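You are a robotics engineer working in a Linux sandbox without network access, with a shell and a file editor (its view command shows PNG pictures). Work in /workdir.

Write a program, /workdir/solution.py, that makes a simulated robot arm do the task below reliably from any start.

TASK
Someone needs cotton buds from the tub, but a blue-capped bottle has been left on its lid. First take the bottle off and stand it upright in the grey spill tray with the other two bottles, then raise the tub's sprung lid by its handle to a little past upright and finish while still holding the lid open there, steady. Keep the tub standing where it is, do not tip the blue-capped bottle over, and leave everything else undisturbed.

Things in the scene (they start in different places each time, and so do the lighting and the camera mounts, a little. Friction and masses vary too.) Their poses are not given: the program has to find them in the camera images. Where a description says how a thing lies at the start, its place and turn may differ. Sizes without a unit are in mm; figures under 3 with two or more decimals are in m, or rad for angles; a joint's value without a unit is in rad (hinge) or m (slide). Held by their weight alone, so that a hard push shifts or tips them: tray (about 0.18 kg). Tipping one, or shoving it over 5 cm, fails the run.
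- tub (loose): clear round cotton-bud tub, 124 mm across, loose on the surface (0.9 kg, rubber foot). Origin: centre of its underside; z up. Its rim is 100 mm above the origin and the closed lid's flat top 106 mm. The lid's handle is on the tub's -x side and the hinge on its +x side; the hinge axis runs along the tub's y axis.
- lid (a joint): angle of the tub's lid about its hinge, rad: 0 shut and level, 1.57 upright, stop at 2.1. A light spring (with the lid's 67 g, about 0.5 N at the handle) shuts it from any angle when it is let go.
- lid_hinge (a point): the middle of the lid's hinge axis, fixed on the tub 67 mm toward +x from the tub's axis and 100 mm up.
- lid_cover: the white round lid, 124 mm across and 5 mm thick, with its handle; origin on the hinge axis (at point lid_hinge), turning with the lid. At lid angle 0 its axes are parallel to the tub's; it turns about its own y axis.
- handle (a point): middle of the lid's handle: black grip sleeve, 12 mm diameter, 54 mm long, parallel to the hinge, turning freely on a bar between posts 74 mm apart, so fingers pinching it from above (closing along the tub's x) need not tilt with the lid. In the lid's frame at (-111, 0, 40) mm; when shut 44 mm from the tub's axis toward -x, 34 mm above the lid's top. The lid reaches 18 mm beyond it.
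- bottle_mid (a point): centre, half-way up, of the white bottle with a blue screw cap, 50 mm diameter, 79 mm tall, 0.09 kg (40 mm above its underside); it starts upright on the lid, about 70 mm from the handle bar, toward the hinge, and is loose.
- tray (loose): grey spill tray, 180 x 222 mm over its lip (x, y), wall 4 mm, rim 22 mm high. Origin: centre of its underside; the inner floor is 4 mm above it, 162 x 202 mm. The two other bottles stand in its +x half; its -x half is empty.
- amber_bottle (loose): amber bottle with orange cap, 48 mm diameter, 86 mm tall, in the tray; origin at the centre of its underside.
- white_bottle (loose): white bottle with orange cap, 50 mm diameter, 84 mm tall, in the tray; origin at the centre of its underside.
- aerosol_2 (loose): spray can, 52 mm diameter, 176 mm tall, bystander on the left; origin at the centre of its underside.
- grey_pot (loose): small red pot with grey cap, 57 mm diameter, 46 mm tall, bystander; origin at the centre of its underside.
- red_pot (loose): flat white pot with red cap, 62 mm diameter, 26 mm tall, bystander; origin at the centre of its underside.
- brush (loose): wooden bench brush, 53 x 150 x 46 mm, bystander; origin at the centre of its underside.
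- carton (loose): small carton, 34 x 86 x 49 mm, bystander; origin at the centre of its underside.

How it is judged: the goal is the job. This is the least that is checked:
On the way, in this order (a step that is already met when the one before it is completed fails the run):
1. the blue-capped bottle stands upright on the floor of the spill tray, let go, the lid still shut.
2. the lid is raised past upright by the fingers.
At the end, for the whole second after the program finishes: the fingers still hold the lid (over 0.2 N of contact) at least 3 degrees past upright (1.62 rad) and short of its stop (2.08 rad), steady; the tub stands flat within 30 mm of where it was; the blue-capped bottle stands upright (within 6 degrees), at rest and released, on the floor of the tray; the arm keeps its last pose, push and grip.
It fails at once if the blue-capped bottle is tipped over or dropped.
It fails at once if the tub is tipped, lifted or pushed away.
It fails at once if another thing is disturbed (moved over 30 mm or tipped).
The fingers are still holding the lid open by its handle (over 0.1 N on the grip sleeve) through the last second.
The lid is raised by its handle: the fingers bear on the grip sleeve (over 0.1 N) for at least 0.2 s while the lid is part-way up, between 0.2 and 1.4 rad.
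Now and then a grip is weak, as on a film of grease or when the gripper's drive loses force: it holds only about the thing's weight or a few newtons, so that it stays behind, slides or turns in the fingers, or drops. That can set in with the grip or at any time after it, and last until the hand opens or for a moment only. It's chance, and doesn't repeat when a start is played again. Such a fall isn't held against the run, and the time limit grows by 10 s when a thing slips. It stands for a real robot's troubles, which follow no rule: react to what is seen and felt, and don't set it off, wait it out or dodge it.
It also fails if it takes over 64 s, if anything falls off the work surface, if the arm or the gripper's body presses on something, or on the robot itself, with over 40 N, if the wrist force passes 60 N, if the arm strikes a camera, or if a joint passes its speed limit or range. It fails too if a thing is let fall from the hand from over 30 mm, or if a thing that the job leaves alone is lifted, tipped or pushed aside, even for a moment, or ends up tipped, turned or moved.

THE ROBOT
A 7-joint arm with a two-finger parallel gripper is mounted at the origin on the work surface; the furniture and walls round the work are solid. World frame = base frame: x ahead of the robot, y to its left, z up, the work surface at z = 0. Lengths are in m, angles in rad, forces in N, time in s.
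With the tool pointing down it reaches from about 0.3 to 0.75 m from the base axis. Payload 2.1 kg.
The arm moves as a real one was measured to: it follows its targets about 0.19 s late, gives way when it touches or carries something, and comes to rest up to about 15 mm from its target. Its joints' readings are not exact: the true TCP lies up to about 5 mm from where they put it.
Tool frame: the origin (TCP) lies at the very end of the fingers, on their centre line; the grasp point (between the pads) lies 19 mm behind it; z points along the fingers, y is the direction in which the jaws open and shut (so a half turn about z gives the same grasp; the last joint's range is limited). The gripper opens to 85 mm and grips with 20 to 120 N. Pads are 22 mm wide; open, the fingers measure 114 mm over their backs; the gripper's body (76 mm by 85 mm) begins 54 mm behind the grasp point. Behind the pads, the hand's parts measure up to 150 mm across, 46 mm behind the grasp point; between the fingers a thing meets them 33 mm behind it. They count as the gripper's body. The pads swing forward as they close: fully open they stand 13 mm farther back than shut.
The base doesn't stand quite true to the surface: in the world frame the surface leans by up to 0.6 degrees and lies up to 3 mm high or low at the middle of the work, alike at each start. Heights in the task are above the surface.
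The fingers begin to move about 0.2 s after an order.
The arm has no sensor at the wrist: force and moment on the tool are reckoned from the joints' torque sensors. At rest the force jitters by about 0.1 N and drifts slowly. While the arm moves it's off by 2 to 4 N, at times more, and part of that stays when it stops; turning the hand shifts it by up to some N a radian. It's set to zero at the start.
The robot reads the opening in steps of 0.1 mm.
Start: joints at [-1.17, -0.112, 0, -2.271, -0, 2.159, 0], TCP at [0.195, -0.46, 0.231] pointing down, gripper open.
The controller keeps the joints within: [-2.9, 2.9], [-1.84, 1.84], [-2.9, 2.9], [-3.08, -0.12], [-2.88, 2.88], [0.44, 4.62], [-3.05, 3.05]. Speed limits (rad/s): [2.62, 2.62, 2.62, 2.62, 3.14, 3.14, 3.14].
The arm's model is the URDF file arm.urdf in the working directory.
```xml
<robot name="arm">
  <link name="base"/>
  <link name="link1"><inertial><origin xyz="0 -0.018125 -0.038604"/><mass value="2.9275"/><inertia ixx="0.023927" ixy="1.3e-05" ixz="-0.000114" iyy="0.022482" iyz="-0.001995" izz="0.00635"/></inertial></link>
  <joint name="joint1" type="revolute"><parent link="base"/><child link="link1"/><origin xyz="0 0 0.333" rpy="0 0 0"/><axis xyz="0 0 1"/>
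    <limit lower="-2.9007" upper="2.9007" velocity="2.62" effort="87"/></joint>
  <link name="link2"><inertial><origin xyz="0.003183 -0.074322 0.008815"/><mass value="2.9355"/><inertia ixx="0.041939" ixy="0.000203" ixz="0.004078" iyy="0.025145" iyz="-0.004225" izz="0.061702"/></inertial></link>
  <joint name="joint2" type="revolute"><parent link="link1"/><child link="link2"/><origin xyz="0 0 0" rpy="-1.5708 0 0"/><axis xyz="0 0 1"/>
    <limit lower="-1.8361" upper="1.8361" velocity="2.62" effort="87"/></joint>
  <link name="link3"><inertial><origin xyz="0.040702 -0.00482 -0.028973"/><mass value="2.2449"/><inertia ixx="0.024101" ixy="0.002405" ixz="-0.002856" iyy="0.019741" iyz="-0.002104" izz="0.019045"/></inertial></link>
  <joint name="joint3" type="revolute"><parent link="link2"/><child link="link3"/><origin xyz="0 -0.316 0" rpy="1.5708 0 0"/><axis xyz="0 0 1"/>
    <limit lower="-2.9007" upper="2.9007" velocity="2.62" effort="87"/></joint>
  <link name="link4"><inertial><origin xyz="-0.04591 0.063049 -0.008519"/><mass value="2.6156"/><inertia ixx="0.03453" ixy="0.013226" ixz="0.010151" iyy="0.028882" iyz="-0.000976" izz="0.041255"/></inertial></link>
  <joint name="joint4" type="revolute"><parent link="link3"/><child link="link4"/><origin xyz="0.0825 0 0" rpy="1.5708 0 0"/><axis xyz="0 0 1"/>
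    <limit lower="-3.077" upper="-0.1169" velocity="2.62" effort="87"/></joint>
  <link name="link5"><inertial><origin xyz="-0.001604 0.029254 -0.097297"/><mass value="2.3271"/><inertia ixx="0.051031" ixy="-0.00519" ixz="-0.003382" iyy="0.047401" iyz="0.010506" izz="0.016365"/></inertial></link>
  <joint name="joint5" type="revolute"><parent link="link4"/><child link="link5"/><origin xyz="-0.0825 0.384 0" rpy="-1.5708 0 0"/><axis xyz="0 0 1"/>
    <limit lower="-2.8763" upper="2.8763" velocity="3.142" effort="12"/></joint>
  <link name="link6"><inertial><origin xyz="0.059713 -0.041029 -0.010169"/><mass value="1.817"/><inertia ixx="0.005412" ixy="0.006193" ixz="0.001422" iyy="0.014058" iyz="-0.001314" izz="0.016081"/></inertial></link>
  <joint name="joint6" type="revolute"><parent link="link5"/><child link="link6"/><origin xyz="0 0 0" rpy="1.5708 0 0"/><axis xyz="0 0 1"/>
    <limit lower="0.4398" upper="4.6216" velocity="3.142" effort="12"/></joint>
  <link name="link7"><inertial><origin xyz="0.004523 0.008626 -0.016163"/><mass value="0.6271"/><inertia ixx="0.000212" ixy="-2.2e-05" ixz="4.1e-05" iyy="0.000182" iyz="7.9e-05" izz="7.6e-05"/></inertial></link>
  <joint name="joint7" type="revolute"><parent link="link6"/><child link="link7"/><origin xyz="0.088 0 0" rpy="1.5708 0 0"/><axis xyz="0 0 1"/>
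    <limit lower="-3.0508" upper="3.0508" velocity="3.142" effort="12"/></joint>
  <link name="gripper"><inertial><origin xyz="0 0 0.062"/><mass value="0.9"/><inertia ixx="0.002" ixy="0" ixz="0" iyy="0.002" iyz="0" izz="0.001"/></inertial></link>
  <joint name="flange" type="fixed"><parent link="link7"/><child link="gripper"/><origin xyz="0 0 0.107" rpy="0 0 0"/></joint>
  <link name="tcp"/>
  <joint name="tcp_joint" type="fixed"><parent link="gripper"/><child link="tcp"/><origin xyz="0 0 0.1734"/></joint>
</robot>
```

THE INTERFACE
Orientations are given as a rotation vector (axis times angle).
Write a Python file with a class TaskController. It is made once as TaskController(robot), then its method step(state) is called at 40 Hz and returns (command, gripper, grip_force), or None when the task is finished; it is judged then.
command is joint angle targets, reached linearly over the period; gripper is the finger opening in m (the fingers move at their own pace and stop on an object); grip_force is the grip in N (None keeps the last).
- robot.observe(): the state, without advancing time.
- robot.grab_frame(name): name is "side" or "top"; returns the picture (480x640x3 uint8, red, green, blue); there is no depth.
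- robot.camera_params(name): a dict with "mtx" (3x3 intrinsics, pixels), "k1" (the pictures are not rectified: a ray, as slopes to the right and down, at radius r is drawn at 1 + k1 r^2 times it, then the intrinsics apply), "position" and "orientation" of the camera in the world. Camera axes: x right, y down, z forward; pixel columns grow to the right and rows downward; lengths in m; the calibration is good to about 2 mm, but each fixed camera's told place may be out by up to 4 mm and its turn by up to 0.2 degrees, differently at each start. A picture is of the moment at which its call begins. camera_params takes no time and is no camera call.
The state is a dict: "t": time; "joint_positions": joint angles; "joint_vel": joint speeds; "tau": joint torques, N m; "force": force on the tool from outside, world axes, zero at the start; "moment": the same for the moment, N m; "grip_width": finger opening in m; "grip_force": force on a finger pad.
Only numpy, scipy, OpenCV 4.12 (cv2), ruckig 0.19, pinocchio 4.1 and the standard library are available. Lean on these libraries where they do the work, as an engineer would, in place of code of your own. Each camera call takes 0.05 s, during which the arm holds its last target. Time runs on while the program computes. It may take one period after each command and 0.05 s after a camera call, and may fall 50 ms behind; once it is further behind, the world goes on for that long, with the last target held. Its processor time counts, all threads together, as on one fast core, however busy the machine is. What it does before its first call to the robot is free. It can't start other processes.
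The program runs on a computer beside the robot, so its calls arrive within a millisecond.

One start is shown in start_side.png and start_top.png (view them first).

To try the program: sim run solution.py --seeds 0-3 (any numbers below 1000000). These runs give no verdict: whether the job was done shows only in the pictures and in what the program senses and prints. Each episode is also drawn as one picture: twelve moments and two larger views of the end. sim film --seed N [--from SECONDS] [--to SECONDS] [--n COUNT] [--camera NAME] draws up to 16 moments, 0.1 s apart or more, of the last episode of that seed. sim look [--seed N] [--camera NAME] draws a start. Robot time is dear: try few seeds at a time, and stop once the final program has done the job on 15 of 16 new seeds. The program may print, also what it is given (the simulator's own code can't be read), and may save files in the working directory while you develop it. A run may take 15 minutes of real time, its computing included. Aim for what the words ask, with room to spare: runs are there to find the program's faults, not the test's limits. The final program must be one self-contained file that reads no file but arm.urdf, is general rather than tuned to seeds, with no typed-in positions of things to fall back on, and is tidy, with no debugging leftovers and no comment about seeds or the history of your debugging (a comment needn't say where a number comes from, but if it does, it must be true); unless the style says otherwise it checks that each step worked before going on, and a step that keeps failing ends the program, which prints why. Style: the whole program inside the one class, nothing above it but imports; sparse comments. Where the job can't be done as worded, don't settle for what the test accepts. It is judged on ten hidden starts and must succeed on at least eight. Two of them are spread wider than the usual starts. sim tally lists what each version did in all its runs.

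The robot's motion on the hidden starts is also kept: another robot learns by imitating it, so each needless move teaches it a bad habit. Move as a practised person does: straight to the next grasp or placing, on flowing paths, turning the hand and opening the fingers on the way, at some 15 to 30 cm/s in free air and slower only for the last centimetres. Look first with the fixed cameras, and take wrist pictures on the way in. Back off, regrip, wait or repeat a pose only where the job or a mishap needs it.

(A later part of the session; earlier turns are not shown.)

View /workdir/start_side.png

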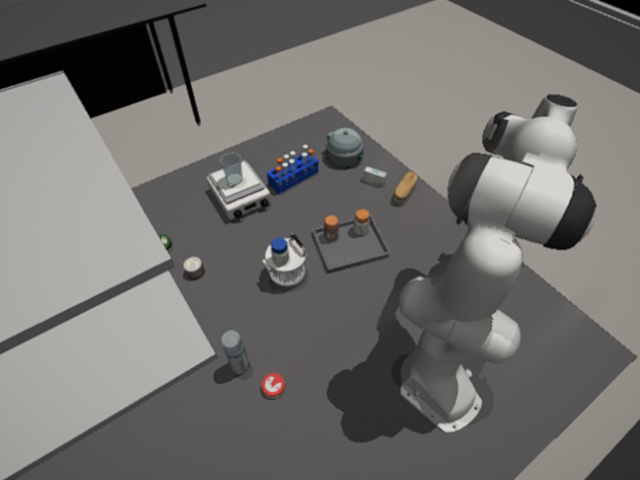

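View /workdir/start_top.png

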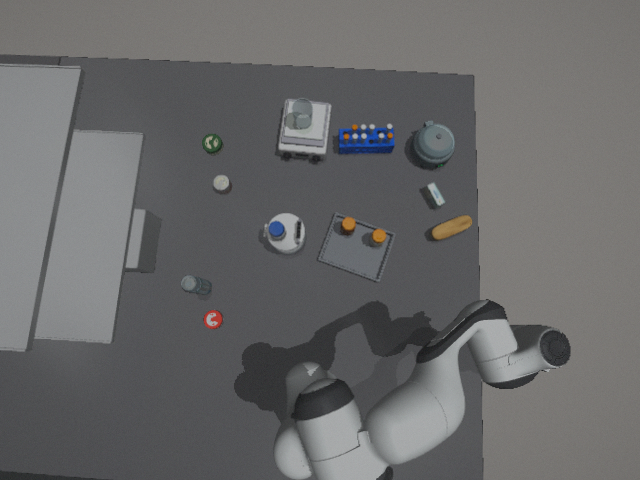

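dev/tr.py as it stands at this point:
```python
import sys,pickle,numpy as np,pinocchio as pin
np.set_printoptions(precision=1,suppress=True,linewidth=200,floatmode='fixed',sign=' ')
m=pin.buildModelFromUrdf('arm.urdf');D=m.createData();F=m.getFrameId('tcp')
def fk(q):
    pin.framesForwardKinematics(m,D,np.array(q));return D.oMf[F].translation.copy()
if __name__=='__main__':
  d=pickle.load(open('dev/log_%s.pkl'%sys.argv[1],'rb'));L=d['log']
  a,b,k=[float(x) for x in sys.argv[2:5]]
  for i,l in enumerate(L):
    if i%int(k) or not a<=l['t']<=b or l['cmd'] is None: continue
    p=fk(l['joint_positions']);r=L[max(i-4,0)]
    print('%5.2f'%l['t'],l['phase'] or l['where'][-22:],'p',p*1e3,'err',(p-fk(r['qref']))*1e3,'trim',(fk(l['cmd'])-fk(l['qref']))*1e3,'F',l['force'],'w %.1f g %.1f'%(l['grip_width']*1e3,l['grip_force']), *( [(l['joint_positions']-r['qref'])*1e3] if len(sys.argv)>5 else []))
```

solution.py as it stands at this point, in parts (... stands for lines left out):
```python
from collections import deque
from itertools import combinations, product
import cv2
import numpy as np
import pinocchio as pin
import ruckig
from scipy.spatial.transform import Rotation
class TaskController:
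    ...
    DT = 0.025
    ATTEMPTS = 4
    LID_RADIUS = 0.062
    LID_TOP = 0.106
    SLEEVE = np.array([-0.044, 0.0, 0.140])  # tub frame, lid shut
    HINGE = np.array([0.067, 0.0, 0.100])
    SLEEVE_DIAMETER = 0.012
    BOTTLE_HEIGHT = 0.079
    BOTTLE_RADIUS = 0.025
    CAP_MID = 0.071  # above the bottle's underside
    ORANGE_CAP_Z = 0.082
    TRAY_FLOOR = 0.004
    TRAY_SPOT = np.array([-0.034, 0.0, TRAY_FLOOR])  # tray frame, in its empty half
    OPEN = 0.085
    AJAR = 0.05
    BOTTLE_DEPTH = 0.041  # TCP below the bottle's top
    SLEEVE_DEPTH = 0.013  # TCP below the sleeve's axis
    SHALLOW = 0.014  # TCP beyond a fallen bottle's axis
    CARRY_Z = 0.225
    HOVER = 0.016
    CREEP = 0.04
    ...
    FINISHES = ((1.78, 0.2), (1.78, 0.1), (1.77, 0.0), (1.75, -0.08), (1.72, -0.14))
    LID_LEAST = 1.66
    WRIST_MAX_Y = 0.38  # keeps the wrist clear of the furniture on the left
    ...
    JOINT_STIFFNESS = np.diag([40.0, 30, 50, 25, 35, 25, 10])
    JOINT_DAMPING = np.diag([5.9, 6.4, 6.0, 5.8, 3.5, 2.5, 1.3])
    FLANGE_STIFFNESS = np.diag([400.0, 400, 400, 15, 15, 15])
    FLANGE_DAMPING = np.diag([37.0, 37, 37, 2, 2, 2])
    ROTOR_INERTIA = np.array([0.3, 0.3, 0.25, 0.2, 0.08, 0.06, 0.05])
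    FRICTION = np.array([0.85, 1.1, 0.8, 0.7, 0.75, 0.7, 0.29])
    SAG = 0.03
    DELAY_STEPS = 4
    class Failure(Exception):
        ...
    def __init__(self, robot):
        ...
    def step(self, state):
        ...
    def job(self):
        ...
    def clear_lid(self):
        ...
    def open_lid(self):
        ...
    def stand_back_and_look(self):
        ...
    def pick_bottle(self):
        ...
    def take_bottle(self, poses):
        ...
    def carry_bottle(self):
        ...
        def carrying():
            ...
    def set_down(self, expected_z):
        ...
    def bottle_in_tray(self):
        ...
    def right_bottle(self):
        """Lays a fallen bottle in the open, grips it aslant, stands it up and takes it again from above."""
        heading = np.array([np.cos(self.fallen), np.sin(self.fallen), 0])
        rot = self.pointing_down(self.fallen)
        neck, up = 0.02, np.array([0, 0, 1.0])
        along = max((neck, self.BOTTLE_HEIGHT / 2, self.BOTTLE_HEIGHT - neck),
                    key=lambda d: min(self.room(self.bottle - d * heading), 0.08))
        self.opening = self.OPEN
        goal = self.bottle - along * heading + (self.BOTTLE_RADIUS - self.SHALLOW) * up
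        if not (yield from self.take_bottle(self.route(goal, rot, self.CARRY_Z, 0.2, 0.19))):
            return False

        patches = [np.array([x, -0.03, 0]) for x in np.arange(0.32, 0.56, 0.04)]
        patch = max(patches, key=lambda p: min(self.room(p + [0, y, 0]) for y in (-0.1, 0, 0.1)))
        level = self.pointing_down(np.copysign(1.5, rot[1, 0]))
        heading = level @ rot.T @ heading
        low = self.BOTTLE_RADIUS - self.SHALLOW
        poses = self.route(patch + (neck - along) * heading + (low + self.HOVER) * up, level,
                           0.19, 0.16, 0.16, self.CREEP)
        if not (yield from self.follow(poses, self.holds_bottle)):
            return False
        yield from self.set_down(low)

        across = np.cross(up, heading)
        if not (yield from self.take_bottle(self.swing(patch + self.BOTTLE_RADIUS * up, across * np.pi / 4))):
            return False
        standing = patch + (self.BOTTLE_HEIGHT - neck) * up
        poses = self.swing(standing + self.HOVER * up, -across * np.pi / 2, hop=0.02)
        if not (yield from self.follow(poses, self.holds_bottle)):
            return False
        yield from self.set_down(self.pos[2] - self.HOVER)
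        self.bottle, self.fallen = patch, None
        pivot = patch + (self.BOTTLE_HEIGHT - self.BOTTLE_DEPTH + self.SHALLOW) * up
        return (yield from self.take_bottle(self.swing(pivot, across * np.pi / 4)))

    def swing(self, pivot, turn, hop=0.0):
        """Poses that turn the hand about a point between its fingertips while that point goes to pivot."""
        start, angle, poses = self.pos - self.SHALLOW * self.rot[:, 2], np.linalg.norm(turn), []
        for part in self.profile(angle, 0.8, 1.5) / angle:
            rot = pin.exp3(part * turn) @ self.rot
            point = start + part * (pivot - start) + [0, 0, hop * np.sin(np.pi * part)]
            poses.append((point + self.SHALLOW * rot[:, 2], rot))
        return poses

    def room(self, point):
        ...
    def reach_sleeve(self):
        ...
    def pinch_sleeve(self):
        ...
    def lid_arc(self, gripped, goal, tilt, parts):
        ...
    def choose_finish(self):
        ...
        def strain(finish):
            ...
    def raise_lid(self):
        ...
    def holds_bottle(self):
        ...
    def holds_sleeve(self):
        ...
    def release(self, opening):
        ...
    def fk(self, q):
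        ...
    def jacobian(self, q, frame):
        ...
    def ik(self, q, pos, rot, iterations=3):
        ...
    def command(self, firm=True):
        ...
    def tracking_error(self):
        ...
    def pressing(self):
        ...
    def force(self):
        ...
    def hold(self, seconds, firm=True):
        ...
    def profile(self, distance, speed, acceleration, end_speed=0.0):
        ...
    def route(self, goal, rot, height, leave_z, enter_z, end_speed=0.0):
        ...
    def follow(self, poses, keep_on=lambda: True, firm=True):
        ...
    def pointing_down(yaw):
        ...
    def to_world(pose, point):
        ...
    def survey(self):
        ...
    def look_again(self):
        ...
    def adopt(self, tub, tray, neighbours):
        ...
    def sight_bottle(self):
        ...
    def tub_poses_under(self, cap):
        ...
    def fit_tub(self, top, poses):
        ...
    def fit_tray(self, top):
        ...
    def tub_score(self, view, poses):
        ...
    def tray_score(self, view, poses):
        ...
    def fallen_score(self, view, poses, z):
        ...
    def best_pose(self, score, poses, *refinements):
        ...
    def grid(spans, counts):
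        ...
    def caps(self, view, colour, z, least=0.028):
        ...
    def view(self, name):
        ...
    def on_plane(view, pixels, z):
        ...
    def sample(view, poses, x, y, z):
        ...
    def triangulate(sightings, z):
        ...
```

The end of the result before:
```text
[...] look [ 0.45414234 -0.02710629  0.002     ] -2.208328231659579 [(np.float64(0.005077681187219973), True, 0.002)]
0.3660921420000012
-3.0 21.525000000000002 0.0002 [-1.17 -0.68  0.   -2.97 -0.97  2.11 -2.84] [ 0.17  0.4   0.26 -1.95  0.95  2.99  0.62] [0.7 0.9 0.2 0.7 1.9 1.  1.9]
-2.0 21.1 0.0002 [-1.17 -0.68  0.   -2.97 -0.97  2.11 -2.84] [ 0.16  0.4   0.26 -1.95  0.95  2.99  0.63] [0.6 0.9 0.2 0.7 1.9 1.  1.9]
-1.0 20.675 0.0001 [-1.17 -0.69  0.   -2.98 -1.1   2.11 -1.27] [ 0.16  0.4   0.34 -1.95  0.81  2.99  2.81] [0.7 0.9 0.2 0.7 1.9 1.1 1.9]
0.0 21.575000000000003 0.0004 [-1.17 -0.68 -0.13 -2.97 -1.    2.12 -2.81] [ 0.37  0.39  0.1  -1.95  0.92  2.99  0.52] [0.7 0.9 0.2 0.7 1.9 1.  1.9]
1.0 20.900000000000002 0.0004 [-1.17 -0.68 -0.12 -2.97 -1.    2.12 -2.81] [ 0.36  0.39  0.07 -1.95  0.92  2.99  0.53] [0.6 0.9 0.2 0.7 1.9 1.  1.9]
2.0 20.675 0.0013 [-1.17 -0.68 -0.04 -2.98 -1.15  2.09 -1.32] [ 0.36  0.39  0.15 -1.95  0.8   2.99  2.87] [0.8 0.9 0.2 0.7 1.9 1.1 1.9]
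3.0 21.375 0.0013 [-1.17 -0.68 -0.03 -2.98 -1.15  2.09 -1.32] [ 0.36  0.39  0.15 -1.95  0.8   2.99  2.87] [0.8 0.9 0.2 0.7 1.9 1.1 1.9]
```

```bash
cd /workdir; python3 - <<'E'
s=open('solution.py').read()
s=s.replace('''for x in np.arange(0.32, 0.56, 0.04)]
        patch = max(patches, key=lambda p: min(self.room(p + [0, y, 0]) for y in (-0.1, 0, 0.1)))''','''for x in (0.4, 0.44, 0.36, 0.48, 0.52, 0.32)]
        patch = max(patches, key=lambda p: min(0.08, *(self.room(p + [0, y, 0]) for y in (-0.1, 0, 0.1))))''').replace("self.profile(angle, 0.8, 1.5)","self.profile(angle, 0.7, 1.5)")
open('solution.py','w').write(s)
E
python3 dev/mk.py solution.py "{'0.2351':'drop','0.2392':'drop2','0.2119':'drop2','0.2093':'drop'}"; sim run dev/faulty.py --seeds 0,4,8,9
```

```text
seed 0: ran (37.09 s, 0.14 s of it while the program computed)
  peaks (forces smoothed over 0.04 s; joint_speed as a share of its limit): {'wrist_N': 13.91, 'joint_speed': 0.53}
  printed:
    The bottle is not firmly in the hand; taking it again.
    look [ 0.57921906 -0.17477752  0.002     ] -1.5707963267948966 [(0.015, True, 0.002)]
    seen top [0.0021 0.007 ]
    offset 0.007625 2.379382351279407
    tilt 0.2
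    log 0.23519
seed 4: ran (37.73 s, 0.06 s of it while the program computed)
  peaks (forces smoothed over 0.04 s; joint_speed as a share of its limit): {'wrist_N': 11.22, 'joint_speed': 0.55}
  printed:
    The bottle is not firmly in the hand; taking it again.
    look [0.39686351 0.01249428 0.002     ] -2.007128639793479 [(np.float64(0.004180316782122883), True, 0.002)]
    seen top [-0.0112  0.0019]
    offset 0.0016249999999999997 -1.024356322760544
    tilt 0.2
    log 0.23922
seed 8: ran (11.27 s, 0.07 s of it while the program computed)
  peaks (forces smoothed over 0.04 s; joint_speed as a share of its limit): {'wrist_N': 2.66, 'joint_speed': 0.29}
  printed:
    The bottle is not firmly in the hand; taking it again.
    Stopped: the tray's two bottles are not in sight.
    log 0.21192
seed 9: ran (12.45 s, 0.15 s of it while the program computed)
  peaks (forces smoothed over 0.04 s; joint_speed as a share of its limit): {'wrist_N': 2.69, 'joint_speed': 0.25}
  printed:
    The bottle is not firmly in the hand; taking it again.
    The bottle is not firmly in the hand; taking it again.
    Stopped: the blue-capped bottle is nowhere in sight.
    log 0.20933
seed 0 drawn, picture: /workdir/pics/film_37_0.png
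seed 4 drawn, picture: /workdir/pics/film_37_4.png
seed 8 drawn, picture: /workdir/pics/film_37_8.png
seed 9 drawn, picture: /workdir/pics/film_37_9.png
4 run
```

View /workdir/pics/film_37_0.png

View /workdir/pics/film_37_8.png

View /workdir/pics/film_37_9.png

```bash
cd /workdir; python3 dev/tr.py 0.20933 3 9.5 5 | cut -c1-150
```

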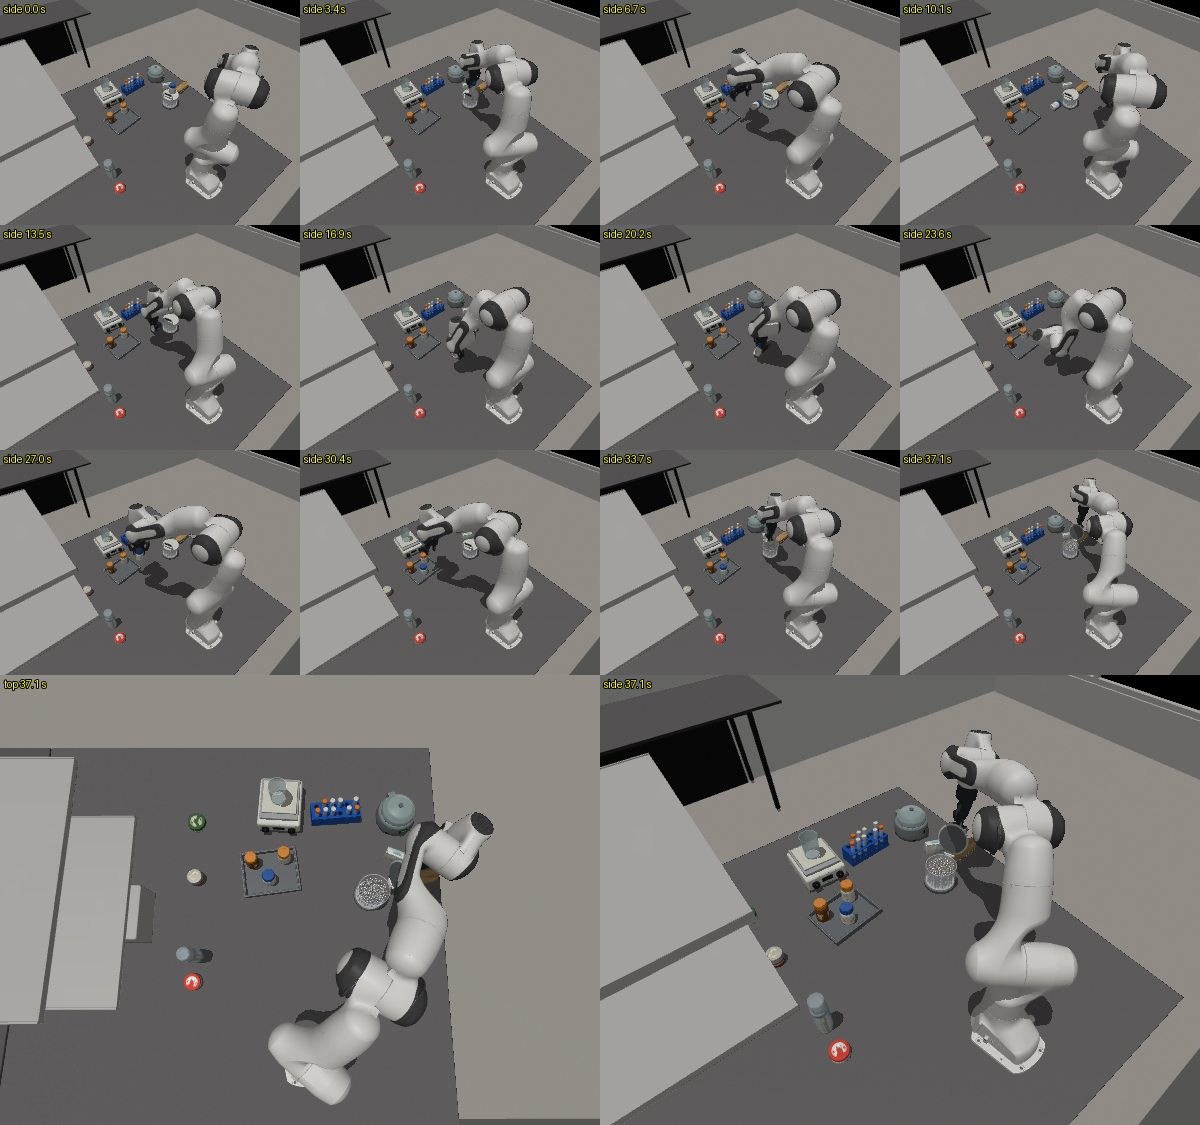

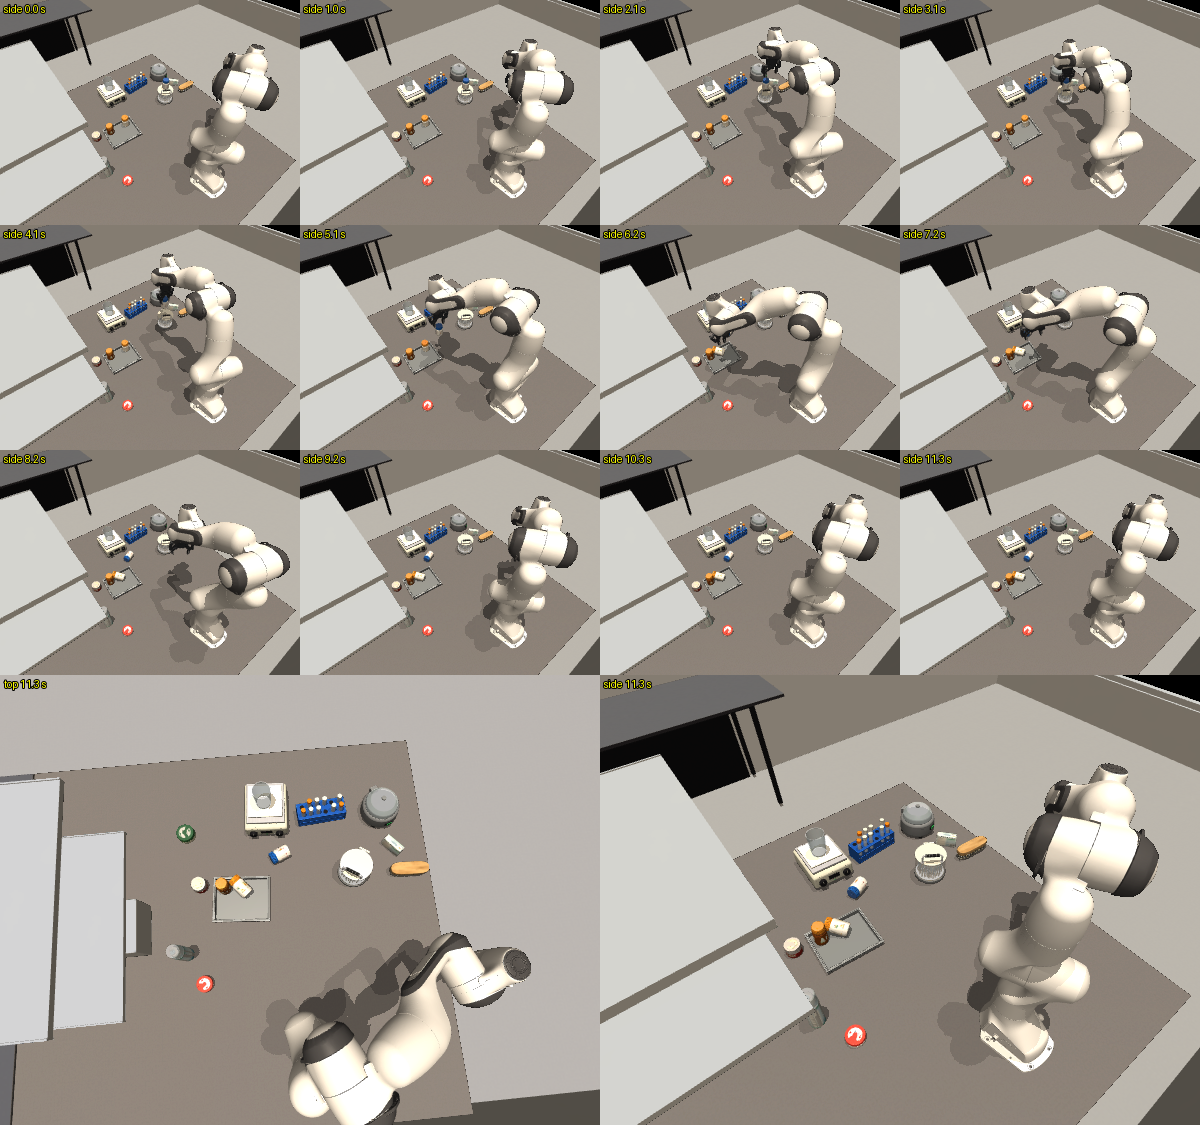

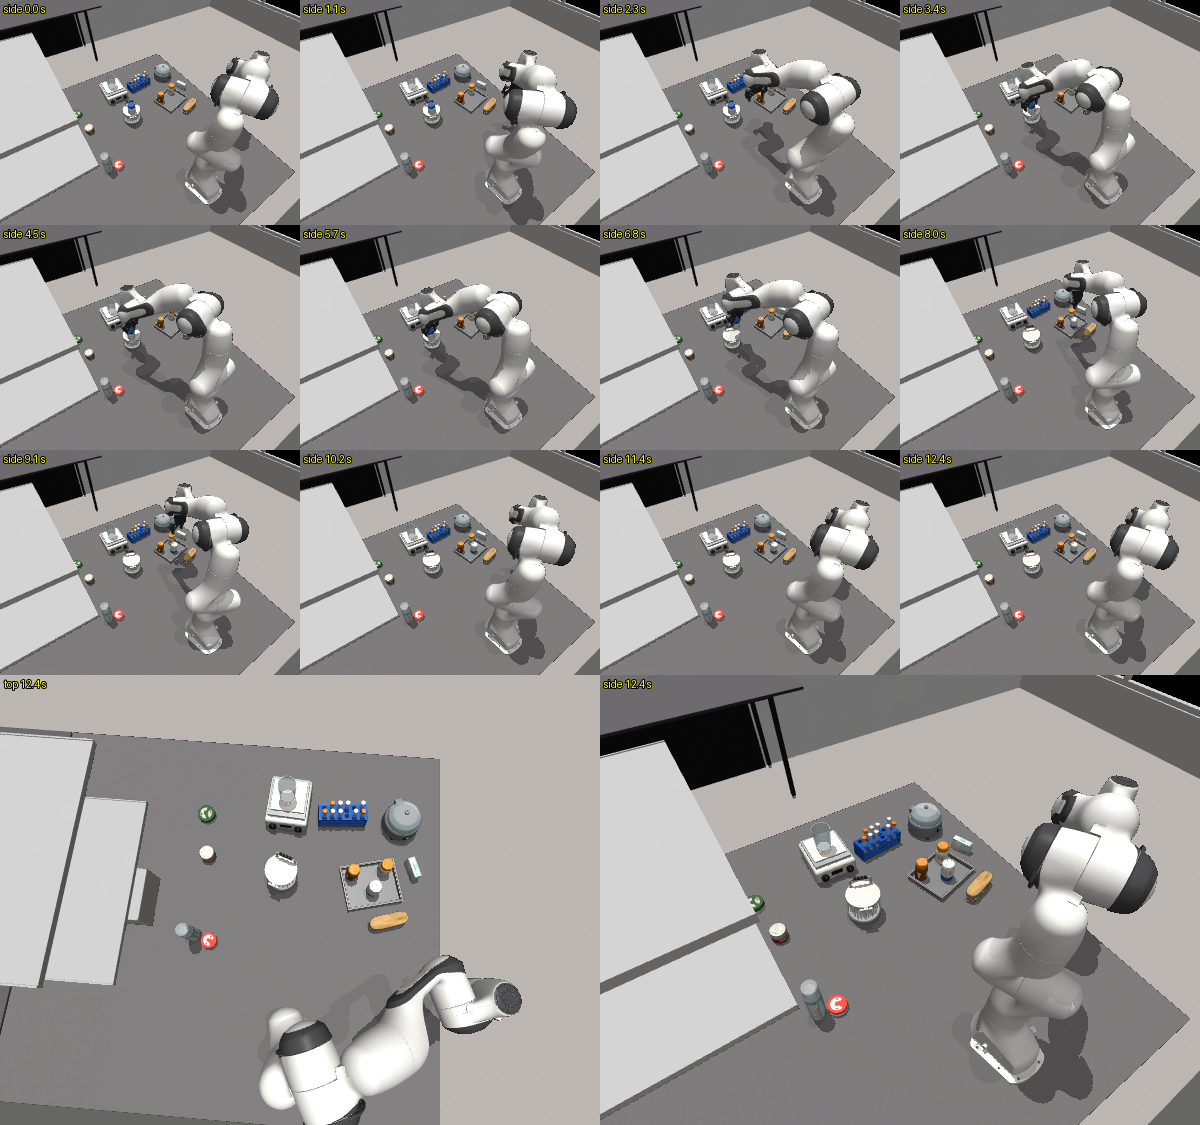

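```text
 3.04 tle/take_bottle/follow p [ 574.8  113.9  204.2] err [-0.7 -2.2 -0.0] trim [  2.1  -3.0 -21.6] F [-1.3  3.6  0.2] w 85.0 g 0.0
 3.17 tle/take_bottle/follow p [ 575.3  114.5  180.2] err [-0.9 -2.7 -1.2] trim [  4.0  -1.0 -12.8] F [-0.5  3.7 -1.8] w 85.0 g 0.0
 3.29 tle/take_bottle/follow p [ 575.6  114.7  158.9] err [-0.7 -2.5 -1.4] trim [ 3.6 -0.7  1.0] F [-3.3  2.9 -2.7] w 85.0 g 0.0
 3.42 tle/take_bottle/follow p [ 576.2  115.0  147.1] err [-0.1 -2.2 -0.5] trim [ 3.5  0.9  4.7] F [-1.5  2.2 -2.1] w 85.0 g 0.0
 3.54 ick_bottle/take_bottle p [ 576.5  115.2  145.4] err [ 0.2 -2.0  1.3] trim [ 0.0  0.9  3.7] F [-0.8  2.3 -0.9] w 85.0 g 0.0
 3.67 ick_bottle/take_bottle p [ 576.5  115.4  145.4] err [ 0.2 -1.9  1.4] trim [-0.0  1.1  3.4] F [-1.1  2.5 -1.6] w 82.6 g 0.0
 3.79 ick_bottle/take_bottle p [ 576.4  115.6  145.4] err [ 0.2 -1.6  1.4] trim [-0.0  1.4  3.1] F [-0.9  2.1 -1.5] w 65.9 g 0.0
 3.92 ick_bottle/take_bottle p [ 576.4  115.7  145.4] err [ 0.2 -1.5  1.4] trim [-0.0  1.6  2.8] F [-0.9  1.7  3.2] w 47.4 g 29.3
 4.04 id/carry_bottle/follow p [ 576.6  115.8  145.7] err [ 0.3 -1.4  1.6] trim [-4.3  1.5 14.2] F [-0.5  2.5 -0.2] w 47.1 g 43.1
 4.17 id/carry_bottle/follow p [ 576.5  115.9  146.4] err [ 0.3 -1.4  0.4] trim [-5.1  3.0 28.2] F [-1.2  2.6 -3.9] w 47.8 g 16.5
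 4.29 id/carry_bottle/follow p [ 575.9  116.0  153.4] err [-0.4 -1.3 -1.8] trim [-3.0  2.7  7.3] F [-2.6  3.6 -0.6] w 48.2 g 2.9
 4.42 id/carry_bottle/follow p [ 576.5  116.1  161.4] err [ 0.3 -1.2 -0.4] trim [ 0.2  2.4  3.5] F [-3.1  4.8 -0.7] w 47.5 g 2.5
 4.54 id/carry_bottle/follow p [ 576.7  116.2  162.6] err [ 0.4 -1.1 -0.1] trim [ 3.2  3.0 -8.2] F [-2.8  3.7 -1.8] w 47.4 g 3.4
 4.67 id/carry_bottle/follow p [ 576.6  116.2  161.6] err [ 0.3 -1.0  0.9] trim [  3.0   2.3 -11.5] F [-2.8  2.9  0.0] w 47.4 g 3.5
 4.79 id/carry_bottle/follow p [ 576.6  116.6  154.6] err [ 0.3 -0.6  1.1] trim [ 2.7  2.2 -4.4] F [-2.9  3.1  3.5] w 47.4 g 7.8
 4.92 id/carry_bottle/follow p [ 576.4  117.1  146.9] err [ 0.2 -0.1  0.7] trim [ 2.0  2.9  3.3] F [-1.7  3.3  0.5] w 48.4 g 1.6
 5.04 clear_lid/release p [ 575.9  117.2  144.0] err [-0.4 -0.1  0.0] trim [-0.2  2.5  2.9] F [-2.6  2.8 -0.1] w 48.2 g 3.4
 5.17 clear_lid/release p [ 575.9  117.2  144.0] err [-0.4 -0.0  0.0] trim [-0.2  2.5  2.9] F [-2.4  3.1  0.3] w 48.2 g 3.4
 5.29 clear_lid/release p [ 575.9  117.2  144.0] err [-0.4 -0.0  0.0] trim [-0.2  2.5  2.9] F [-2.6  3.2  0.4] w 57.8 g 0.0
 5.42 ick_bottle/take_bottle p [ 575.9  117.2  144.0] err [-0.4 -0.0  0.0] trim [-0.1  2.5  2.9] F [-2.3  3.2  0.4] w 75.4 g 0.0
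 5.54 ick_bottle/take_bottle p [ 575.9  117.3  144.0] err [-0.4 -0.0  0.0] trim [-0.0  2.5  2.9] F [-2.3  3.1  0.0] w 85.0 g 0.0
 5.67 ick_bottle/take_bottle p [ 575.9  117.3  144.0] err [-0.4  0.0  0.0] trim [ 0.0  2.4  2.9] F [-2.4  3.3  0.5] w 69.4 g 0.0
 5.79 ick_bottle/take_bottle p [ 575.9  117.4  144.0] err [-0.4  0.1  0.0] trim [ 0.1  2.4  2.9] F [-2.2  3.2  0.0] w 51.1 g 0.0
 5.92 id/carry_bottle/follow p [ 576.1  117.4  144.3] err [-0.2  0.2  0.3] trim [-3.7  1.7 11.5] F [-2.9  2.8  0.5] w 47.1 g 43.1
 6.04 id/carry_bottle/follow p [ 576.1  117.4  144.8] err [-0.1  0.2 -0.3] trim [-4.7  3.1 26.3] F [-2.7  3.4 -2.0] w 47.1 g 42.8
 6.17 id/carry_bottle/follow p [ 575.6  117.1  150.4] err [-0.7 -0.1 -2.7] trim [-4.6  3.7 32.4] F [-2.5  3.0 -4.7] w 47.1 g 42.7
 6.29 id/carry_bottle/follow p [ 575.9  116.6  167.9] err [-0.3 -0.7 -2.8] trim [-3.8  4.1 29.2] F [-2.8  2.2 -4.1] w 47.1 g 42.7
 6.42 id/carry_bottle/follow p [ 576.6  116.6  192.1] err [ 0.4 -0.6 -0.5] trim [-3.9 -5.5 19.4] F [-1.5  2.8 -2.4] w 47.1 g 42.8
 6.54 id/carry_bottle/follow p [ 576.3  115.3  213.0] err [ 0.1  1.2  1.1] trim [ -8.5 -18.8   5.1] F [-1.8  4.6 -1.1] w 47.1 g 42.8
 6.67 id/carry_bottle/follow p [ 575.3  104.5  223.1] err [-0.5  2.4  0.5] trim [ -6.2 -28.6   1.9] F [-1.1  5.3 -1.3] w 47.1 g 42.8
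 6.79 id/carry_bottle/follow p [ 573.9   79.7  223.1] err [-1.0  0.6 -1.9] trim [ -4.7 -32.6   5.2] F [-2.3  5.1 -2.1] w 47.1 g 42.8
 6.92 id/carry_bottle/follow p [ 573.1   44.1  221.9] err [-0.7 -2.2 -3.1] trim [ -3.5 -29.1   6.1] F [-1.1  3.6 -2.4] w 47.1 g 42.7
 7.04 id/carry_bottle/follow p [ 572.4    5.5  222.9] err [-0.1 -3.6 -2.1] trim [ -0.7 -28.2   5.3] F [-2.2  2.9 -2.8] w 47.1 g 42.7
 7.17 id/carry_bottle/follow p [571.5 -30.7 224.1] err [ 0.2 -2.3 -0.9] trim [  3.8 -29.6   3.5] F [-0.3  3.5 -3.5] w 47.1 g 42.7
 7.29 id/carry_bottle/follow p [570.2 -66.3 224.8] err [ 0.3 -0.4 -0.2] trim [  3.7 -31.5   3.3] F [-1.6  4.5 -1.7] w 55.0 g 0.0
 7.42 id/carry_bottle/follow p [ 569.8 -103.6  226.6] err [ 1.1 -0.2  1.6] trim [  3.8 -32.6   2.2] F [-1.8  4.9 -1.6] w 55.0 g 0.0
 7.54 id/carry_bottle/follow p [ 568.0 -141.7  226.9] err [ 0.6 -0.9  1.9] trim [  4.6 -32.8   1.5] F [-1.8  4.0 -0.8] w 55.0 g 0.0
 7.67 id/carry_bottle/follow p [ 566.5 -179.3  226.2] err [ 0.3 -1.1  1.2] trim [  5.2 -24.4  -4.6] F [-1.7  3.5 -1.5] w 52.6 g 0.0
 7.79 id/carry_bottle/follow p [ 565.6 -212.9  223.6] err [ 0.7 -0.7  0.5] trim [  8.9 -12.3   0.1] F [-2.8  2.0 -1.2] w 34.2 g 0.0
 7.92 id/carry_bottle/follow p [ 564.6 -235.9  214.7] err [ 0.5  0.9 -0.3] trim [ 7.7  0.4  5.9] F [-2.0  1.8 -2.3] w 15.5 g 0.0
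 8.04 clear_lid/release p [ 564.2 -245.0  210.0] err [ 0.5  2.9 -0.7] trim [ 1.1  1.6  4.7] F [-2.3  1.3 -2.9] w 0.1 g 0.0
 8.17 clear_lid/release p [ 564.5 -244.9  210.5] err [ 0.8  3.6  0.1] trim [ 0.9  1.2  4.3] F [-2.7  2.8 -1.7] w 0.0 g 0.0
 8.29 clear_lid/release p [ 564.5 -244.9  210.5] err [ 0.8  3.5  0.1] trim [ 0.9  1.3  4.3] F [-2.9  2.4 -2.2] w 9.6 g 0.0
 8.42 clear_lid/release p [ 564.5 -244.9  210.5] err [ 0.8  3.6  0.1] trim [ 0.9  1.3  4.3] F [-3.1  2.6 -2.0] w 28.2 g 0.0
 8.54 clear_lid/release p [ 564.5 -244.9  210.5] err [ 0.8  3.5  0.1] trim [ 0.9  1.3  4.3] F [-3.4  2.3 -2.3] w 47.0 g 0.0
 8.67 d_back_and_look/follow p [ 564.5 -244.9  210.5] err [ 0.8  3.5  0.0] trim [ 0.4  1.1  4.7] F [-3.3  2.7 -2.2] w 65.2 g 0.0
 8.89 d_back_and_look/follow p [ 564.5 -244.9  210.5] err [ 0.9  3.6 -0.0] trim [-16.1   0.5  17.4] F [-2.8  2.9 -2.2] w 85.0 g 0.0
 9.02 d_back_and_look/follow p [ 562.9 -246.9  213.3] err [ 1.9  3.1 -0.2] trim [-29.1  -2.8  17.7] F [-1.0  4.2 -3.2] w 85.0 g 0.0
 9.14 d_back_and_look/follow p [ 551.6 -254.6  222.2] err [ 1.1  1.5  0.4] trim [-36.6  -5.9   8.6] F [-0.2  3.8 -0.7] w 85.0 g 0.0
 9.27 d_back_and_look/follow p [ 529.9 -267.6  230.7] err [-0.7 -0.2  1.4] trim [-37.1  -8.4   1.4] F [-0.8  3.5 -0.8] w 85.0 g 0.0
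 9.39 d_back_and_look/follow p [ 499.9 -284.4  232.4] err [-2.2 -0.5  1.3] trim [-32.4  -7.9   2.8] F [-0.2  2.5 -0.8] w 85.0 g 0.0
```

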